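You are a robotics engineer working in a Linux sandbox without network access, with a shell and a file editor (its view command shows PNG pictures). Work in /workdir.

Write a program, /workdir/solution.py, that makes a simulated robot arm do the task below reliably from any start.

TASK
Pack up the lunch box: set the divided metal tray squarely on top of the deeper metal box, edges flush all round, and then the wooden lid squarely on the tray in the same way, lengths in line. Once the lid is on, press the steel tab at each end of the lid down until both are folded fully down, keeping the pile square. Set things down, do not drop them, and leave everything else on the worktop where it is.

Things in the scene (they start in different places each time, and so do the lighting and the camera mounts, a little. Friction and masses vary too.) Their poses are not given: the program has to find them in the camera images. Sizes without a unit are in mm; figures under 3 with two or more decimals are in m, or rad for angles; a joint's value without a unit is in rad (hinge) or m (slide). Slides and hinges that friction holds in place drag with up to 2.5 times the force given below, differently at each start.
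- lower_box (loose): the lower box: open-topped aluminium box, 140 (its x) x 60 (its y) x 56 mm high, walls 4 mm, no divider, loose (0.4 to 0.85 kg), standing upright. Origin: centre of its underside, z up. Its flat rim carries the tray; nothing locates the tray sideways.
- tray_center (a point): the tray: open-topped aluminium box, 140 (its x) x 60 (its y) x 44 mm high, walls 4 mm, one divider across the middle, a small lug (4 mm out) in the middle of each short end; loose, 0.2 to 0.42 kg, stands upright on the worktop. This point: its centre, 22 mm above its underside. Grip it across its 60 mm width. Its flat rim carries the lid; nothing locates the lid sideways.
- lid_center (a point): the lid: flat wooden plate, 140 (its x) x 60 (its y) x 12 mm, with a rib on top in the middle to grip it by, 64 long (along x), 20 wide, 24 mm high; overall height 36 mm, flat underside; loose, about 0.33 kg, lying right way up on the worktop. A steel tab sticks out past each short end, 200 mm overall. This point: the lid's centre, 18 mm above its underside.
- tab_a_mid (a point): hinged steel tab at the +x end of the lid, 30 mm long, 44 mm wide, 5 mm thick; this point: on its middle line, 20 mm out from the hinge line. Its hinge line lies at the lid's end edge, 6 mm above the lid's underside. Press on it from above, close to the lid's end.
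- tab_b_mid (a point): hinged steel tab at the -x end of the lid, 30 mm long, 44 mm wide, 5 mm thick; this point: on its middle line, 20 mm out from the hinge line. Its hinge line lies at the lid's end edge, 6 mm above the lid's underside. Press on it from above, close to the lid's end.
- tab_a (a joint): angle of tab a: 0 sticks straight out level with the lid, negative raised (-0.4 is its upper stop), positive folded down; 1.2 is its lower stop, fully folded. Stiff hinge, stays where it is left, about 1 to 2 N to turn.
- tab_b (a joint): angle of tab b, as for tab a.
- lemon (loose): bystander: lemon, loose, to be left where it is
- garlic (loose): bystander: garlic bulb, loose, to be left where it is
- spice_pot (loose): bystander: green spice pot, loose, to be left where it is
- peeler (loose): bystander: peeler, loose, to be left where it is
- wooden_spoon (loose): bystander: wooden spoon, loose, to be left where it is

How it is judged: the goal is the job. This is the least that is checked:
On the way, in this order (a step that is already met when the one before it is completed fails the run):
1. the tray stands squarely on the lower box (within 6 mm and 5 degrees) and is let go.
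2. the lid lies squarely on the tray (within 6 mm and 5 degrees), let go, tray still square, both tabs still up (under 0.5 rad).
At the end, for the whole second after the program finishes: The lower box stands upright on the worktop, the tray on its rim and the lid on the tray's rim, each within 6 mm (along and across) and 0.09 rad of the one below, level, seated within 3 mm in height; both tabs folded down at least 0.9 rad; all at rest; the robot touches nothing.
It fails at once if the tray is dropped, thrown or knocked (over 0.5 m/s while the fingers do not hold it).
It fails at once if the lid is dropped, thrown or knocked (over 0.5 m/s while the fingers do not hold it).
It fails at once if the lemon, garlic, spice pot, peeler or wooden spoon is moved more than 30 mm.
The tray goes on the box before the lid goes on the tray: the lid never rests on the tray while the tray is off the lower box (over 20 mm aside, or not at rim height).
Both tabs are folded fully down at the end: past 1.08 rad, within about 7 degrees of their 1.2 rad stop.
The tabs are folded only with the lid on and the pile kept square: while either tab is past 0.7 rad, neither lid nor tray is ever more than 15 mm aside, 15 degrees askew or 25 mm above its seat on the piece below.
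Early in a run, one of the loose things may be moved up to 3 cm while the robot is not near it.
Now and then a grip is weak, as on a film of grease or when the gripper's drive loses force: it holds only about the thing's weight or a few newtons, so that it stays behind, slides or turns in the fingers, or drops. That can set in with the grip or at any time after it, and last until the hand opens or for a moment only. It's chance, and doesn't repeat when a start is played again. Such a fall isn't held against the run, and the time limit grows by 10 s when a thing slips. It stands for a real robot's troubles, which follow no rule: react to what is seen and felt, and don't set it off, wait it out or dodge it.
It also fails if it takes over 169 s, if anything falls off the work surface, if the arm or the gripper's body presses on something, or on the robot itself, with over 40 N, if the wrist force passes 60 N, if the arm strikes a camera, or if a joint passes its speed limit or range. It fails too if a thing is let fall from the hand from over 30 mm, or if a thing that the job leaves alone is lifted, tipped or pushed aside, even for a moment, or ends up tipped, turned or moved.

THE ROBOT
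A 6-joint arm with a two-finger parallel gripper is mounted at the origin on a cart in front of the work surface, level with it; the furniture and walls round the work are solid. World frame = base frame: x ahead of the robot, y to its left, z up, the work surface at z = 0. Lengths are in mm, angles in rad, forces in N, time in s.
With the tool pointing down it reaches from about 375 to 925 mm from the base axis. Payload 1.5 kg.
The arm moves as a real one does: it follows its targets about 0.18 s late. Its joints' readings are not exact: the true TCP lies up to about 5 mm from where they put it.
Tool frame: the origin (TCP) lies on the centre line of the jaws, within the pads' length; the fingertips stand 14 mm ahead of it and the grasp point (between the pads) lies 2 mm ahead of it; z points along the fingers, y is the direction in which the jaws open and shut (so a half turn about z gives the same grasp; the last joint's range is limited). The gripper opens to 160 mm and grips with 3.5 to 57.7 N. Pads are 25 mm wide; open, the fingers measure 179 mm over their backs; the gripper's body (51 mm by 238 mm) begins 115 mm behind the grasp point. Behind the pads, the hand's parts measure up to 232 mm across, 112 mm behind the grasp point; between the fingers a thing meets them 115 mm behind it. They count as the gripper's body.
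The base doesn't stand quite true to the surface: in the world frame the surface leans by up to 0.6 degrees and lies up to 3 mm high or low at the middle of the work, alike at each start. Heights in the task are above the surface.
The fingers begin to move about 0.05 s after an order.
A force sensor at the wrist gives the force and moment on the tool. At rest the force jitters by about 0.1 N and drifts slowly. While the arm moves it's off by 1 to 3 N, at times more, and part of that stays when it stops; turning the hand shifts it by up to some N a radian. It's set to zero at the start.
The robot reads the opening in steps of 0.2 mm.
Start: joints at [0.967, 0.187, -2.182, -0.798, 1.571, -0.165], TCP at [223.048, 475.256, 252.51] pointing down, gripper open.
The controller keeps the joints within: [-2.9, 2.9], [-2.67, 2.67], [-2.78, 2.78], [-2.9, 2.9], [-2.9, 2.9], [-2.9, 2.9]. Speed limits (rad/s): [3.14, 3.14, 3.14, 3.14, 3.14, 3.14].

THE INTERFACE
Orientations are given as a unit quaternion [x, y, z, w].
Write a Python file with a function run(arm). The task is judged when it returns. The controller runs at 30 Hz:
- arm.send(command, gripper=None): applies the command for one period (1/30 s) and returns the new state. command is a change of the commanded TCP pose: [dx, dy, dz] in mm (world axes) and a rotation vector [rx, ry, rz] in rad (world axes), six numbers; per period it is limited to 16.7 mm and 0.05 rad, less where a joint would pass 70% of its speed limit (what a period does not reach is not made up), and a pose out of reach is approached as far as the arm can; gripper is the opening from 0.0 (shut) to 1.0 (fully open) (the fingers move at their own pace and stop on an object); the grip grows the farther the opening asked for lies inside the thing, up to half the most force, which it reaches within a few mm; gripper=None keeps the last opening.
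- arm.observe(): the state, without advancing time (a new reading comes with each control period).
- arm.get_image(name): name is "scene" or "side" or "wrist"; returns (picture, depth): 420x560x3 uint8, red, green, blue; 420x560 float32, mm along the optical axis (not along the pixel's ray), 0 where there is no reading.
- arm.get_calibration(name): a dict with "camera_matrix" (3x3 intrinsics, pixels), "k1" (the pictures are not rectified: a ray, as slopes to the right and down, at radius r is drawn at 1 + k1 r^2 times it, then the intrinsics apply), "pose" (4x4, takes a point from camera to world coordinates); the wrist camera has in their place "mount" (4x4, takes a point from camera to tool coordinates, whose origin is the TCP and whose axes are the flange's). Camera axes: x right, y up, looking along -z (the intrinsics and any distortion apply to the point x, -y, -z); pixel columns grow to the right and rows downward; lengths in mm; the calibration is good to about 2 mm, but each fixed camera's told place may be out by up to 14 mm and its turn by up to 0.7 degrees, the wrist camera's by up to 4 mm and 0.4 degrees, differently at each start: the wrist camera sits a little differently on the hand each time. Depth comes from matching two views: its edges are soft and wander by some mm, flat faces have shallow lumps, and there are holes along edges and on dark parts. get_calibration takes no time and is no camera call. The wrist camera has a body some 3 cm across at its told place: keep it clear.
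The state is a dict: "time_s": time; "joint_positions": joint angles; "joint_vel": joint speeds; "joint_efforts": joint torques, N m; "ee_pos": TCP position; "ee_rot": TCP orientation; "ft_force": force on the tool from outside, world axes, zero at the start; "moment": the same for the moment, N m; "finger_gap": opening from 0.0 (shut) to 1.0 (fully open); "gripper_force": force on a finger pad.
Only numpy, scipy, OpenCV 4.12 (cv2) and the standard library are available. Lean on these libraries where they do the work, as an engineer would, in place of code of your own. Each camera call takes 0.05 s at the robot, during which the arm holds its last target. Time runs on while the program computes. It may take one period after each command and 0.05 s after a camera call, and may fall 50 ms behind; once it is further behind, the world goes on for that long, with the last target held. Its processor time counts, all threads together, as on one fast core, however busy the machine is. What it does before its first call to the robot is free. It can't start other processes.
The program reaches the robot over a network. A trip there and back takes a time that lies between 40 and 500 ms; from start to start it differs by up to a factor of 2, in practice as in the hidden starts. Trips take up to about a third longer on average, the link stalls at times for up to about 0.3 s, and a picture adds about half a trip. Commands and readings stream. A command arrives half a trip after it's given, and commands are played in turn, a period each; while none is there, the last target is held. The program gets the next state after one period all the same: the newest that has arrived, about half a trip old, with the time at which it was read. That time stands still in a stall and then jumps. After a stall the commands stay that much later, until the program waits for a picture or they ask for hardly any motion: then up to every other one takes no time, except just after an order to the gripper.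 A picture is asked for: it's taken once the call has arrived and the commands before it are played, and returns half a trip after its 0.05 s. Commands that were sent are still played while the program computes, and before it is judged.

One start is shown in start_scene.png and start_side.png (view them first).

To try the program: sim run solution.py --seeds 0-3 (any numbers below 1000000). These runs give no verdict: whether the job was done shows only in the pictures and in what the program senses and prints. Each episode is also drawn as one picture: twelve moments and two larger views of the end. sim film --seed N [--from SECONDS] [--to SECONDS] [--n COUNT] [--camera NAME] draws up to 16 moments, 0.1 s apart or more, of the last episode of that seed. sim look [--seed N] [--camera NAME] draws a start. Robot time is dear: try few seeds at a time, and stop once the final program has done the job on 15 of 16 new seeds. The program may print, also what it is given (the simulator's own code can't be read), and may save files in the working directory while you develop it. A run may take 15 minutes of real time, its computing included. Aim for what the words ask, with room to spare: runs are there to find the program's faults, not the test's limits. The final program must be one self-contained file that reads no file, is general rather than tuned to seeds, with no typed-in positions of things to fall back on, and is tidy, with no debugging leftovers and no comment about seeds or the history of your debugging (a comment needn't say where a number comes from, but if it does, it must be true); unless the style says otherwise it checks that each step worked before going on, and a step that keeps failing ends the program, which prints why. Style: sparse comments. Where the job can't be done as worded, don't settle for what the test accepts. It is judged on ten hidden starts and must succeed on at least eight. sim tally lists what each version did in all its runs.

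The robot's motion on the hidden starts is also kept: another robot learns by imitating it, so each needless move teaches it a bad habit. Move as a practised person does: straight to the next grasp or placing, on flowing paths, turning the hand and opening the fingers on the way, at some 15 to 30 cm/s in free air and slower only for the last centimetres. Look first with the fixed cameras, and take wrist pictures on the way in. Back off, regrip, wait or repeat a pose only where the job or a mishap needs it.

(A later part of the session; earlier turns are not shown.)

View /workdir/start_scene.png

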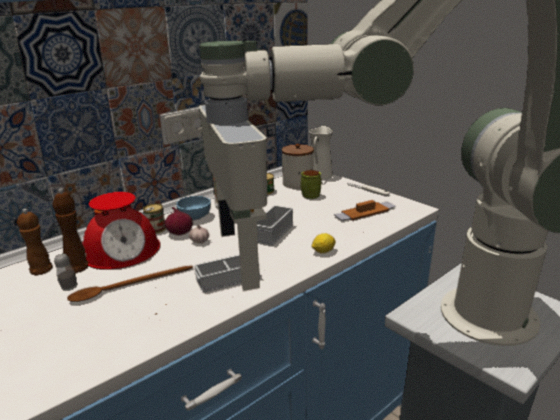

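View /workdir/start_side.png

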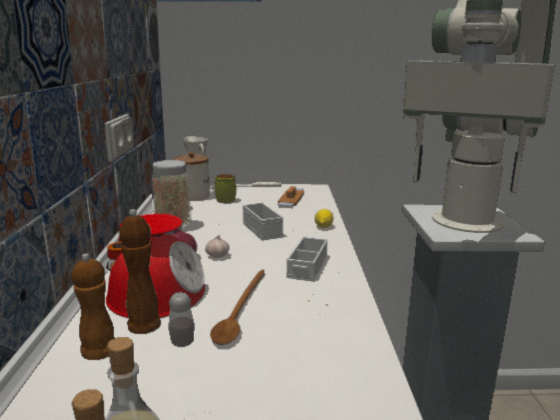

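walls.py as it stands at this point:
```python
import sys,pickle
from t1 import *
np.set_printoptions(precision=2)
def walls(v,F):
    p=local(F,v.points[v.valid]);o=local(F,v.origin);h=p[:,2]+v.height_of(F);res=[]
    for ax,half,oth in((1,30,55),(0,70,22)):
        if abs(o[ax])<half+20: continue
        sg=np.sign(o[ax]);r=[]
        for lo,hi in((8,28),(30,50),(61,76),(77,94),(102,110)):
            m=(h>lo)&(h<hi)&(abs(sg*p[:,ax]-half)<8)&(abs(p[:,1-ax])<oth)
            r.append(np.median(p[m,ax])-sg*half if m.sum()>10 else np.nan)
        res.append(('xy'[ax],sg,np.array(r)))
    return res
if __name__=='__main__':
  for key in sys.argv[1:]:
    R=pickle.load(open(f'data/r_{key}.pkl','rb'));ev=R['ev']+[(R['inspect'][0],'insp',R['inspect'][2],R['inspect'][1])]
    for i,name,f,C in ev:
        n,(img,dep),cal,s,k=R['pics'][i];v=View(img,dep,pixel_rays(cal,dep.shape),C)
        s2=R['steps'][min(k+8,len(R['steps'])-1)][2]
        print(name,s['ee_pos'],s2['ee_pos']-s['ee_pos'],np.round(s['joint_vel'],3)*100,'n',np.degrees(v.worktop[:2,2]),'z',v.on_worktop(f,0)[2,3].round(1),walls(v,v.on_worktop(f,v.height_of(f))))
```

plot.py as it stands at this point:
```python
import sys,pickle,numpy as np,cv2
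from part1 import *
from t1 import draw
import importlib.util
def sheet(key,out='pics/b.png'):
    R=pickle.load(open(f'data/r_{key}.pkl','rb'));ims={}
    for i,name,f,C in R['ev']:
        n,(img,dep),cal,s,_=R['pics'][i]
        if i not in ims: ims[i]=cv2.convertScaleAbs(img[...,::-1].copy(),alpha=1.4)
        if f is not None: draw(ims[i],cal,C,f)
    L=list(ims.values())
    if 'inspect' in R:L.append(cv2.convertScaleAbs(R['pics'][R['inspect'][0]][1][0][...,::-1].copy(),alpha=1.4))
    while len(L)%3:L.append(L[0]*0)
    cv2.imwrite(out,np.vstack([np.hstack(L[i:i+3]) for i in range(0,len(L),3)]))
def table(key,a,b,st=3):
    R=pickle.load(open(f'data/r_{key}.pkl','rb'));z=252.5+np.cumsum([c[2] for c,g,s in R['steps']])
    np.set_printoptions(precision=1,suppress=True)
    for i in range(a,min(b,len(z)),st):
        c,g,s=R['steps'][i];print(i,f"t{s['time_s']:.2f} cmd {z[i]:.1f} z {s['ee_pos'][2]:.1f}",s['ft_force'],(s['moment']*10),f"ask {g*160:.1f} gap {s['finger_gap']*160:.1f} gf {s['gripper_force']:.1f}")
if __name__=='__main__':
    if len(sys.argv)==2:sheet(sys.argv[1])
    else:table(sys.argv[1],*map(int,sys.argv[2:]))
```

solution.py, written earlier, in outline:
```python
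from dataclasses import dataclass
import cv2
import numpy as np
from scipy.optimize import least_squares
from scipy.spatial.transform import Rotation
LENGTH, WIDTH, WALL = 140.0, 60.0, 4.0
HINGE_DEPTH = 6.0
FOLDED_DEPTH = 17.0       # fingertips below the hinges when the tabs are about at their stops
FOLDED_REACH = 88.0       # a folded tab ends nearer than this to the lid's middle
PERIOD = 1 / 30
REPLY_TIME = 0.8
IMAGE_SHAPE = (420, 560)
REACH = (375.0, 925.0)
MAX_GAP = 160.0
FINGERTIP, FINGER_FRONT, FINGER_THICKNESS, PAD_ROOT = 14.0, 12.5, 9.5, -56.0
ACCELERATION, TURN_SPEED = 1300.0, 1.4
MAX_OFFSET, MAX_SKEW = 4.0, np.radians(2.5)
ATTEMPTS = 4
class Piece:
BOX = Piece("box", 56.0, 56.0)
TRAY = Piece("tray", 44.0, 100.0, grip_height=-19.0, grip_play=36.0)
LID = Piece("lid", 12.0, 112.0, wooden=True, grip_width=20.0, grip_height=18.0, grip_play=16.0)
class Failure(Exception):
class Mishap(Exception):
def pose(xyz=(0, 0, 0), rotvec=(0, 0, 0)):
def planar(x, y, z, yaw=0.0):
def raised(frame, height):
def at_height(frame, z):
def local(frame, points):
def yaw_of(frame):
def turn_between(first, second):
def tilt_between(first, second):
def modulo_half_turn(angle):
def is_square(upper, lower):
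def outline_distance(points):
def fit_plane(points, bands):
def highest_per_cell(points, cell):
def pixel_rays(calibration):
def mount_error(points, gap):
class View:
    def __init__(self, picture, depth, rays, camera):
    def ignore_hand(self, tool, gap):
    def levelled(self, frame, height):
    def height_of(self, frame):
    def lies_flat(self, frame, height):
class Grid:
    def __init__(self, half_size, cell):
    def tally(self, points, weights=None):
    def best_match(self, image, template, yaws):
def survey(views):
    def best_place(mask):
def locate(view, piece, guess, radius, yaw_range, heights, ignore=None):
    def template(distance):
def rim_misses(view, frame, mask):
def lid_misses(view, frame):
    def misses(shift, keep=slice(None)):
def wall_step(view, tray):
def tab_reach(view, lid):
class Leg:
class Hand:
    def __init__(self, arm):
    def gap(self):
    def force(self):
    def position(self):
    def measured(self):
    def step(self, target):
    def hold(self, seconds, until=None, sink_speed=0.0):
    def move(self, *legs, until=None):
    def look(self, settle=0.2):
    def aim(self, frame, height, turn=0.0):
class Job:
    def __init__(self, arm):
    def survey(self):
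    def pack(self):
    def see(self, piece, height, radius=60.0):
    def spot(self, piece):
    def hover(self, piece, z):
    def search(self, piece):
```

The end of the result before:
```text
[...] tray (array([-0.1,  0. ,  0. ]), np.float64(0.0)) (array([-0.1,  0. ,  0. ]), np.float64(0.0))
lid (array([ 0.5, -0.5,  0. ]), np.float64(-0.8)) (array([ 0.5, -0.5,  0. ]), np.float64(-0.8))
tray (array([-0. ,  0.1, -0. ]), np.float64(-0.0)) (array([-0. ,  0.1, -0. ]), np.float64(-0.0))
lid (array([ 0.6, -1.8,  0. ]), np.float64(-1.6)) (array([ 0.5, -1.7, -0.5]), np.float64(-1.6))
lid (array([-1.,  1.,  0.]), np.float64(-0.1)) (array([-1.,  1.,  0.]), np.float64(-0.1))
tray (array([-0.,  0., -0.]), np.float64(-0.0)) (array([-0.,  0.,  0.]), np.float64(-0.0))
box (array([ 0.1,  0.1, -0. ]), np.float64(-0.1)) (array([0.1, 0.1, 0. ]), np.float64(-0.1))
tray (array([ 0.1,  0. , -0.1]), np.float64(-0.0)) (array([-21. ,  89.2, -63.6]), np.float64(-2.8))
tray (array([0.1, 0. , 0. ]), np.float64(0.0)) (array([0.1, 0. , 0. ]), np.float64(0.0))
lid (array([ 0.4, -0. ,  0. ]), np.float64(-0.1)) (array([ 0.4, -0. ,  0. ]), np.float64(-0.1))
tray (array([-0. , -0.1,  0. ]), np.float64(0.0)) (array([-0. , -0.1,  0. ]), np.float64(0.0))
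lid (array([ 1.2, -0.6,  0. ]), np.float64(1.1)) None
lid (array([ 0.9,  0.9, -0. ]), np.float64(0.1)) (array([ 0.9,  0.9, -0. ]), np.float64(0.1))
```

```bash
cd /workdir; cat solution.py devtail.py > dev.py; sim run dev.py --seeds 2-5
```

```text
seed 2: ran (39.99 s, 0.57 s of it while the program computed)
  peaks (forces smoothed over 0.04 s; joint_speed as a share of its limit): {'wrist_N': 14.24, 'joint_speed': 0.45}
  printed:
      6.1 #109 mount [-2.6  0.7  1.5]
      6.2 #109 tray [623.3  71.8  46.7] yaw 66.2 tilt 0.4 h 44.2
     10.7 #215 tray [575.7 235.6 121.2] yaw 67.2 tilt 0.3 h 117.7
     10.7 #215 box [498.4 313.8  59.9] yaw 68.3 tilt 0.2 h 56.6
     12.8 #279 landed inhand [  0.4  -0.1 -18.2] err [1.4 0.8 1.2] cmd -1.5 F [-1.4 -0.3 10.1] steps 64
     14.7 #308 tray [501.7 314.9 105.6] yaw 68.4 tilt 0.4 h 100.3
     14.7 #308 sq True [ 2.3 -2.8] 0.09
     18.7 #397 lid [ 485.5 -172.8   12.9] yaw 71.2 tilt 0.1 h 11.9
     25.0 #559 lid [578.2 258.5 138.7] yaw 68.5 tilt 0.1 h 135.0
     25.1 #559 tray [502.4 314.8 103.9] yaw 68.7 tilt 0.3 h 100.5
     25.1 #559 sq True [ 0.2 -0.7] 0.25
     25.1 #559 wall 2.46
     27.4 #630 landed inhand [ 1.2  0.  18.9] err [1.3 0.6 0. ] cmd -1.5 F [-1.8 -1.   9.7] steps 71
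     31.2 #707 lid [504.5 313.9 115.7] yaw 68.6 tilt 0.0 h 111.5
     31.2 #707 sq True [-0.1 -2.4] -0.12
     35.5 #837 press True depth 23.36 F [-1.6 -2.  14.2] steps 130
     36.7 #843 lid [503.1 312.7 117.1] yaw 69.0 tilt 0.3 h 111.7
     36.7 #843 sq True [-1.7  0.9] 0.4
     36.7 #843 tab 79.4
    The lunch box is packed.
     36.7 #843 end
    key 56803
seed 3: ran (37.93 s, 0.55 s of it while the program computed)
  peaks (forces smoothed over 0.04 s; joint_speed as a share of its limit): {'wrist_N': 14.04, 'joint_speed': 0.59}
  printed:
      7.0 #137 mount [ 0.1  0.2 -0.1]
      7.1 #137 tray [ 512.3 -205.2   44.2] yaw 71.8 tilt 0.4 h 44.5
     12.2 #267 tray [684.   54.1 117.3] yaw 97.4 tilt 0.1 h 115.7
     12.3 #267 box [587.6  54.8  58.7] yaw 93.7 tilt 0.3 h 56.8
     14.4 #329 landed inhand [  1.2  -0.2 -14.4] err [1.9 0.4 0.5] cmd -1.5 F [-1.7 -0.  10.1] steps 62
     16.2 #357 tray [589.1  54.5 101.9] yaw 93.8 tilt 0.3 h 100.8
     16.2 #357 sq True [-0.5 -1.3] 0.12
     18.8 #410 lid [475.6 282.4  14.5] yaw 90.2 tilt 0.1 h 12.0
     24.0 #543 lid [679.3  75.9 133.8] yaw 94.0 tilt 0.3 h 132.2
     24.1 #543 tray [590.8  55.  102.9] yaw 93.7 tilt 0.4 h 101.0
     24.1 #543 sq True [ 0.5 -1.7] -0.12
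     24.1 #543 wall 2.87
     26.3 #611 landed inhand [-0.4 -0.3 18.5] err [ 0.9 -0.4 -0.6] cmd -1.5 F [-0.9 -0.   4.5] steps 68
     29.8 #688 lid [593.1  54.1 113.3] yaw 93.6 tilt 0.1 h 112.2
     29.8 #688 sq True [-1.1 -2.2] -0.14
     33.9 #813 press True depth 22.28 F [-4.   0.4 13.9] steps 125
     34.9 #819 lid [590.1  54.2 113.3] yaw 93.8 tilt 0.2 h 112.5
     34.9 #819 sq True [0.3 3. ] 0.21
     34.9 #819 tab 80.42
    The lunch box is packed.
     34.9 #819 end
    key 54236
seed 4: ran (45.96 s, 0.72 s of it while the program computed)
  peaks (forces smoothed over 0.04 s; joint_speed as a share of its limit): {'wrist_N': 18.09, 'joint_speed': 0.48}
  printed:
      6.5 #111 mount [0.8 0.2 2.2]
      6.5 #111 tray [622.7  49.8  43.7] yaw 72.6 tilt 0.2 h 44.4
    The tray slipped out of the fingers.
     12.4 #256 tray [612.8  64.7  43.6] yaw 72.9 tilt 0.4 h 43.7
     17.6 #386 tray [607.4 254.1 122.3] yaw 74.9 tilt 0.3 h 121.3
     17.7 #386 box [528.9 299.6  57.9] yaw 68.2 tilt 0.2 h 56.8
     19.7 #447 landed inhand [  3.3  -0.2 -19.1] err [1.5 0.9 0.9] cmd -1.5 F [-1.8 -0.8  9.3] steps 61
     21.6 #477 tray [531.4 299.8 102.7] yaw 68.3 tilt 0.2 h 100.6
     21.6 #477 sq True [ 1.2 -2.2] 0.13
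     25.5 #566 lid [ 520.5 -179.9   10.1] yaw 88.6 tilt 0.0 h 12.0
     31.8 #726 lid [607.8 243.6 135.1] yaw 68.3 tilt 0.1 h 134.4
     31.9 #726 tray [531.6 300.  101.6] yaw 68.4 tilt 0.3 h 100.8
     31.9 #726 sq True [ 0.3 -0.2] 0.07
     31.9 #726 wall 1.73
     34.2 #795 landed inhand [ 1.4 -0.3 18.9] err [1.3 0.5 0.1] cmd -1.5 F [-1.3 -1.1  9.9] steps 69
     37.8 #872 lid [534.1 299.3 112.8] yaw 68.3 tilt 0.2 h 111.9
     37.8 #872 sq True [ 0.2 -2.6] -0.12
     41.6 #987 press True depth 20.33 F [-3.1 -2.5 18.2] steps 115
     42.6 #993 lid [530.7 298.3 113.3] yaw 68.4 tilt 0.2 h 112.1
     42.6 #993 sq True [-2.2  2.8] 0.06
     42.6 #993 tab 80.73
    The lunch box is packed.
     42.6 #993 end
    key 54940
seed 5: ran (36.93 s, 0.61 s of it while the program computed)
  peaks (forces smoothed over 0.04 s; joint_speed as a share of its limit): {'wrist_N': 14.2, 'joint_speed': 0.58}
  printed:
      4.8 #70 mount [2.9 1.1 2.7]
      4.9 #70 tray [520.6 316.4  47.7] yaw 65.8 tilt 0.3 h 44.4
     11.2 #229 tray [ 575.2 -146.3  122.1] yaw 82.1 tilt 0.3 h 121.4
     11.2 #229 box [ 492.  -164.8   57.5] yaw 78.1 tilt 0.2 h 56.6
     13.3 #289 landed inhand [  1.   -0.2 -19.2] err [ 1.2 -0.4  0.5] cmd -1.5 F [-1.   0.7  7.7] steps 60
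     15.1 #319 tray [ 494.3 -166.9  101.6] yaw 78.3 tilt 0.2 h 100.4
     15.1 #319 sq True [-1.6 -2.6] 0.17
     17.8 #368 lid [584.2  51.6  13.5] yaw 75.6 tilt 0.1 h 11.9
     22.9 #496 lid [ 407.1 -133.7  134.5] yaw 78.1 tilt 0.2 h 134.0
     23.0 #496 tray [ 492.  -167.4  100.7] yaw 78.3 tilt 0.2 h 100.5
     23.0 #496 sq True [-1.   2.2] 0.05
     23.0 #496 wall 3.83
     25.1 #559 landed inhand [-0.7 -0.2 18.9] err [ 1.2 -0.9  0. ] cmd -1.5 F [-1.4  0.3  8.9] steps 63
     28.6 #637 lid [ 494.3 -170.2  112.2] yaw 78.5 tilt 0.0 h 111.8
     28.6 #637 sq True [-2.2 -2.8] 0.13
     32.6 #756 press True depth 22.5 F [-1.8  2.7 14.7] steps 119
     33.7 #762 lid [ 489.6 -168.7  113. ] yaw 78.7 tilt 0.1 h 111.9
     33.7 #762 sq False [0.5 5. ] 0.23
    Stopped: the lid moved while its tabs were pressed.
     33.7 #762 end
    key 56727
seed 2 drawn, picture: /workdir/pics/film_14_2.png
seed 3 drawn, picture: /workdir/pics/film_14_3.png
seed 4 drawn, picture: /workdir/pics/film_14_4.png
seed 5 drawn, picture: /workdir/pics/film_14_5.png
4 run
```

```bash
cd /workdir; cat > walls.py <<'E'
import sys,pickle
from solution import *
np.set_printoptions(precision=1,suppress=True,linewidth=200)
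def walls(v,F):
    p=local(F,v.points[v.valid]);o=local(F,v.origin);h=p[:,2]+v.height_of(F);res=[]
    for ax,half,oth in((1,30,55),(0,70,22)):
        if abs(o[ax])<half+20: continue
        sg=np.sign(o[ax]);r=[]
        for lo,hi in((8,28),(30,50),(61,76),(77,94),(102,110)):
            m=(h>lo)&(h<hi)&(abs(sg*p[:,ax]-half)<10)&(abs(p[:,1-ax])<oth)
            r.append(np.median(p[m,ax])-sg*half if m.sum()>10 else np.nan)
        res.append(('xy'[ax],int(sg),np.array(r)))
    return res
if __name__=='__main__':
  for key in sys.argv[1:]:
    R=pickle.load(open(f'data/r_{key}.pkl','rb'));ev=R['ev']+([(R['inspect'][0],'insp',R['inspect'][2],R['inspect'][1])] if 'inspect' in R else [])
    B=[f for i,n,f,C in ev if n=='box'][-1];print(key)
    for i,name,f,C in ev:
        if f is None or np.linalg.norm(f[:2,3]-B[:2,3])>20:continue
        n,(img,dep),cal,s,k=R['pics'][i];v=View(img,dep,pixel_rays(cal),C)
        a=R['steps'][k-1][2];s2=R['steps'][min(k+7,len(R['steps'])-1)][2];tl=lambda s:np.degrees(Rotation.from_quat(s['ee_rot']).as_matrix()[:2,2])*10
        print(' ',name,local(B,f[:3,3]),'d',s2['ee_pos']-s['ee_pos'],'tilt',tl(s),tl(s2),'n',np.degrees(v.worktop[:2,2])*10,walls(v,v.levelled(B,56)))
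E
python3 walls.py 56803 54236 54940 56727; python3 plot.py 56727
```

View /workdir/pics/b.png

```text
56803
  box [0. 0. 0.] d [-0.1  0.2  0. ] tilt [-0.  -0.2] [ 0.  -0.2] n [-2.1 -0.8] [('y', -1, array([1.1, 1. , nan, nan, nan]))]
  tray [ 2.5 -2.8 45.7] d [0.2 0.1 0.4] tilt [1.6 0.7] [2.  0.9] n [-3.5 -1.6] []
  tray [ 2.7 -3.4 44. ] d [0.  0.1 0. ] tilt [3.5 1.5] [3.5 1.5] n [-2.3 -0.9] [('y', -1, array([ 0.3,  0.3, -2.3, -2. ,  nan]))]
  lid [ 2.6 -5.8 55.8] d [ 0. -0.  0.] tilt [2.4 0.9] [2.4 0.9] n [-0.7  0.4] [('y', -1, array([-0.3, -0.8, -2.7, -3.2, -4.7]))]
  lid [ 1.  -5.  57.2] d [0.3 0.1 0.6] tilt [ 0.  -0.6] [ 0.6 -0.4] n [-1.3  0.2] [('y', -1, array([-0.5, -1.4, -3.4, -3.3, -3.8]))]
  insp [ 1.  -5.  57.5] d [-21.5   9.4  18.2] tilt [-181.2   70.2] [ 0.4 -0.6] n [ 5.9 -1.4] [('y', -1, array([ 2.7,  2.4, -0.5, -0.3, -1. ]))]
54236
  box [0. 0. 0.] d [0.1 0.2 0. ] tilt [-0.1 -0. ] [-0. -0.] n [1.7 0.5] [('y', -1, array([0.7, 1. , nan, nan, nan]))]
  tray [-0.3 -1.1 43.1] d [0.3 0.  0.6] tilt [-2.5 -0.5] [-1.9 -0.5] n [3.4 0.1] []
  tray [ 0.1 -2.9 44.1] d [ 0.2 -0.3  0. ] tilt [-3.7 -0.1] [-3.6 -0.1] n [1.6 0.3] [('y', -1, array([ 0.9,  0.5, -2.4, -2.1,  nan])), ('x', 1, array([-0.8, -0.5, -8. ,  0.1,  nan]))]
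  lid [-1.  -5.  54.6] d [ 0. -0.  0.] tilt [-1.9 -0.3] [-1.9 -0.4] n [ 1.  -2.2] [('y', -1, array([ 0.4, -0.5, -2.8, -2.9, -4.5]))]
  lid [-0.7 -2.  54.5] d [ 0.6 -0.1  1.2] tilt [-2.   2.3] [-0.8  2.2] n [ 2.5 -2.2] [('y', -1, array([ 1.5,  1.3,  2.1,  1.2, -1.2]))]
  insp [-0.7 -2.1 54. ] d [-22.3  -1.6  12.9] tilt [-187.5  -10.1] [-12.3   1.4] n [ 5.9 -0.6] [('y', -1, array([ 2. ,  1.8,  2.9,  2.9, -1. ]))]
54940
  box [0. 0. 0.] d [-0.   0.3  0. ] tilt [ 0.3 -0.2] [ 0.3 -0.1] n [ 0.3 -0.7] [('y', -1, array([ 0.8,  0.7, -1.2,  nan,  nan]))]
  tray [ 1.3 -2.3 44.8] d [0.2 0.1 0.6] tilt [-0.8  0.6] [-0.3  0.8] n [-0.6 -1.3] []
  tray [ 1.6 -2.5 43.8] d [0.  0.1 0. ] tilt [0.6 1.2] [0.6 1.2] n [ 0.4 -0.7] [('y', -1, array([ 0.4,  0.4, -1.5, -1.3,  nan]))]
  lid [ 1.9 -5.  54.9] d [ 0. -0. -0.] tilt [-0.5  0.7] [-0.4  0.6] n [-0.1 -2.2] [('y', -1, array([-0.5, -0.8, -2.1, -2.2, -3.8]))]
  lid [-0.3 -2.3 55.4] d [0.5 0.3 1.3] tilt [-1.   1.6] [0.  2.1] n [ 1.9 -1.6] [('y', -1, array([ 0.4,  0.5,  2.5,  1.3, -1. ]))]
  insp [-0.3 -2.3 55.4] d [-21.   10.2  13.8] tilt [-182.9   74.3] [-3.6  3.8] n [ 5.5 -4.5] [('y', -1, array([2.2, 2.2, 4.8, 4.9, 0.7]))]
56727
  box [0. 0. 0.] d [ 0.  -0.1  0. ] tilt [-0. -0.] [-0. -0.] n [ 1.  -0.4] [('y', -1, array([ 1.1,  0.9, -2.2, -6.5, -8.8])), ('x', 1, array([-0.9, -0.9,  nan,  nan,  nan]))]
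  tray [-1.6 -2.4 44.1] d [ 0.3 -0.2  0.6] tilt [-1.8  0.8] [-1.2  0.5] n [ 1.1 -0.4] []
  tray [-2.6 -0.3 43.2] d [-0.1 -0.2 -0. ] tilt [-1.   0.4] [-1.   0.4] n [ 1.7 -0.7] [('y', 1, array([ 2.4,  2.4, -1.1, -1.4,  nan])), ('x', 1, array([-2.4, -2.2, -2.5, -2. ,  nan]))]
  lid [-4.8 -3.  54.8] d [ 0. -0.  0.] tilt [-1.9  0.9] [-1.9  0.9] n [1.1 0.2] [('y', -1, array([ 0.3, -0.7, -2.8, -2.8, -2.6]))]
  lid [-4.3  2.  55.5] d [ 0.5 -0.3  1.1] tilt [-2.   0.5] [-1.1 -0.1] n [ 4.4 -1.2] [('y', -1, array([2.1, 2. , 1.5, 1.7, 2.5]))]
  insp [-4.3  2.  55.6] d [-20.1   3.7  13.7] tilt [-190.4   37.9] [-1.4 -0.1] n [7.2 1.4] [('y', -1, array([1.5, 1.6, 1.2, 1.2, 2.1]))]
```

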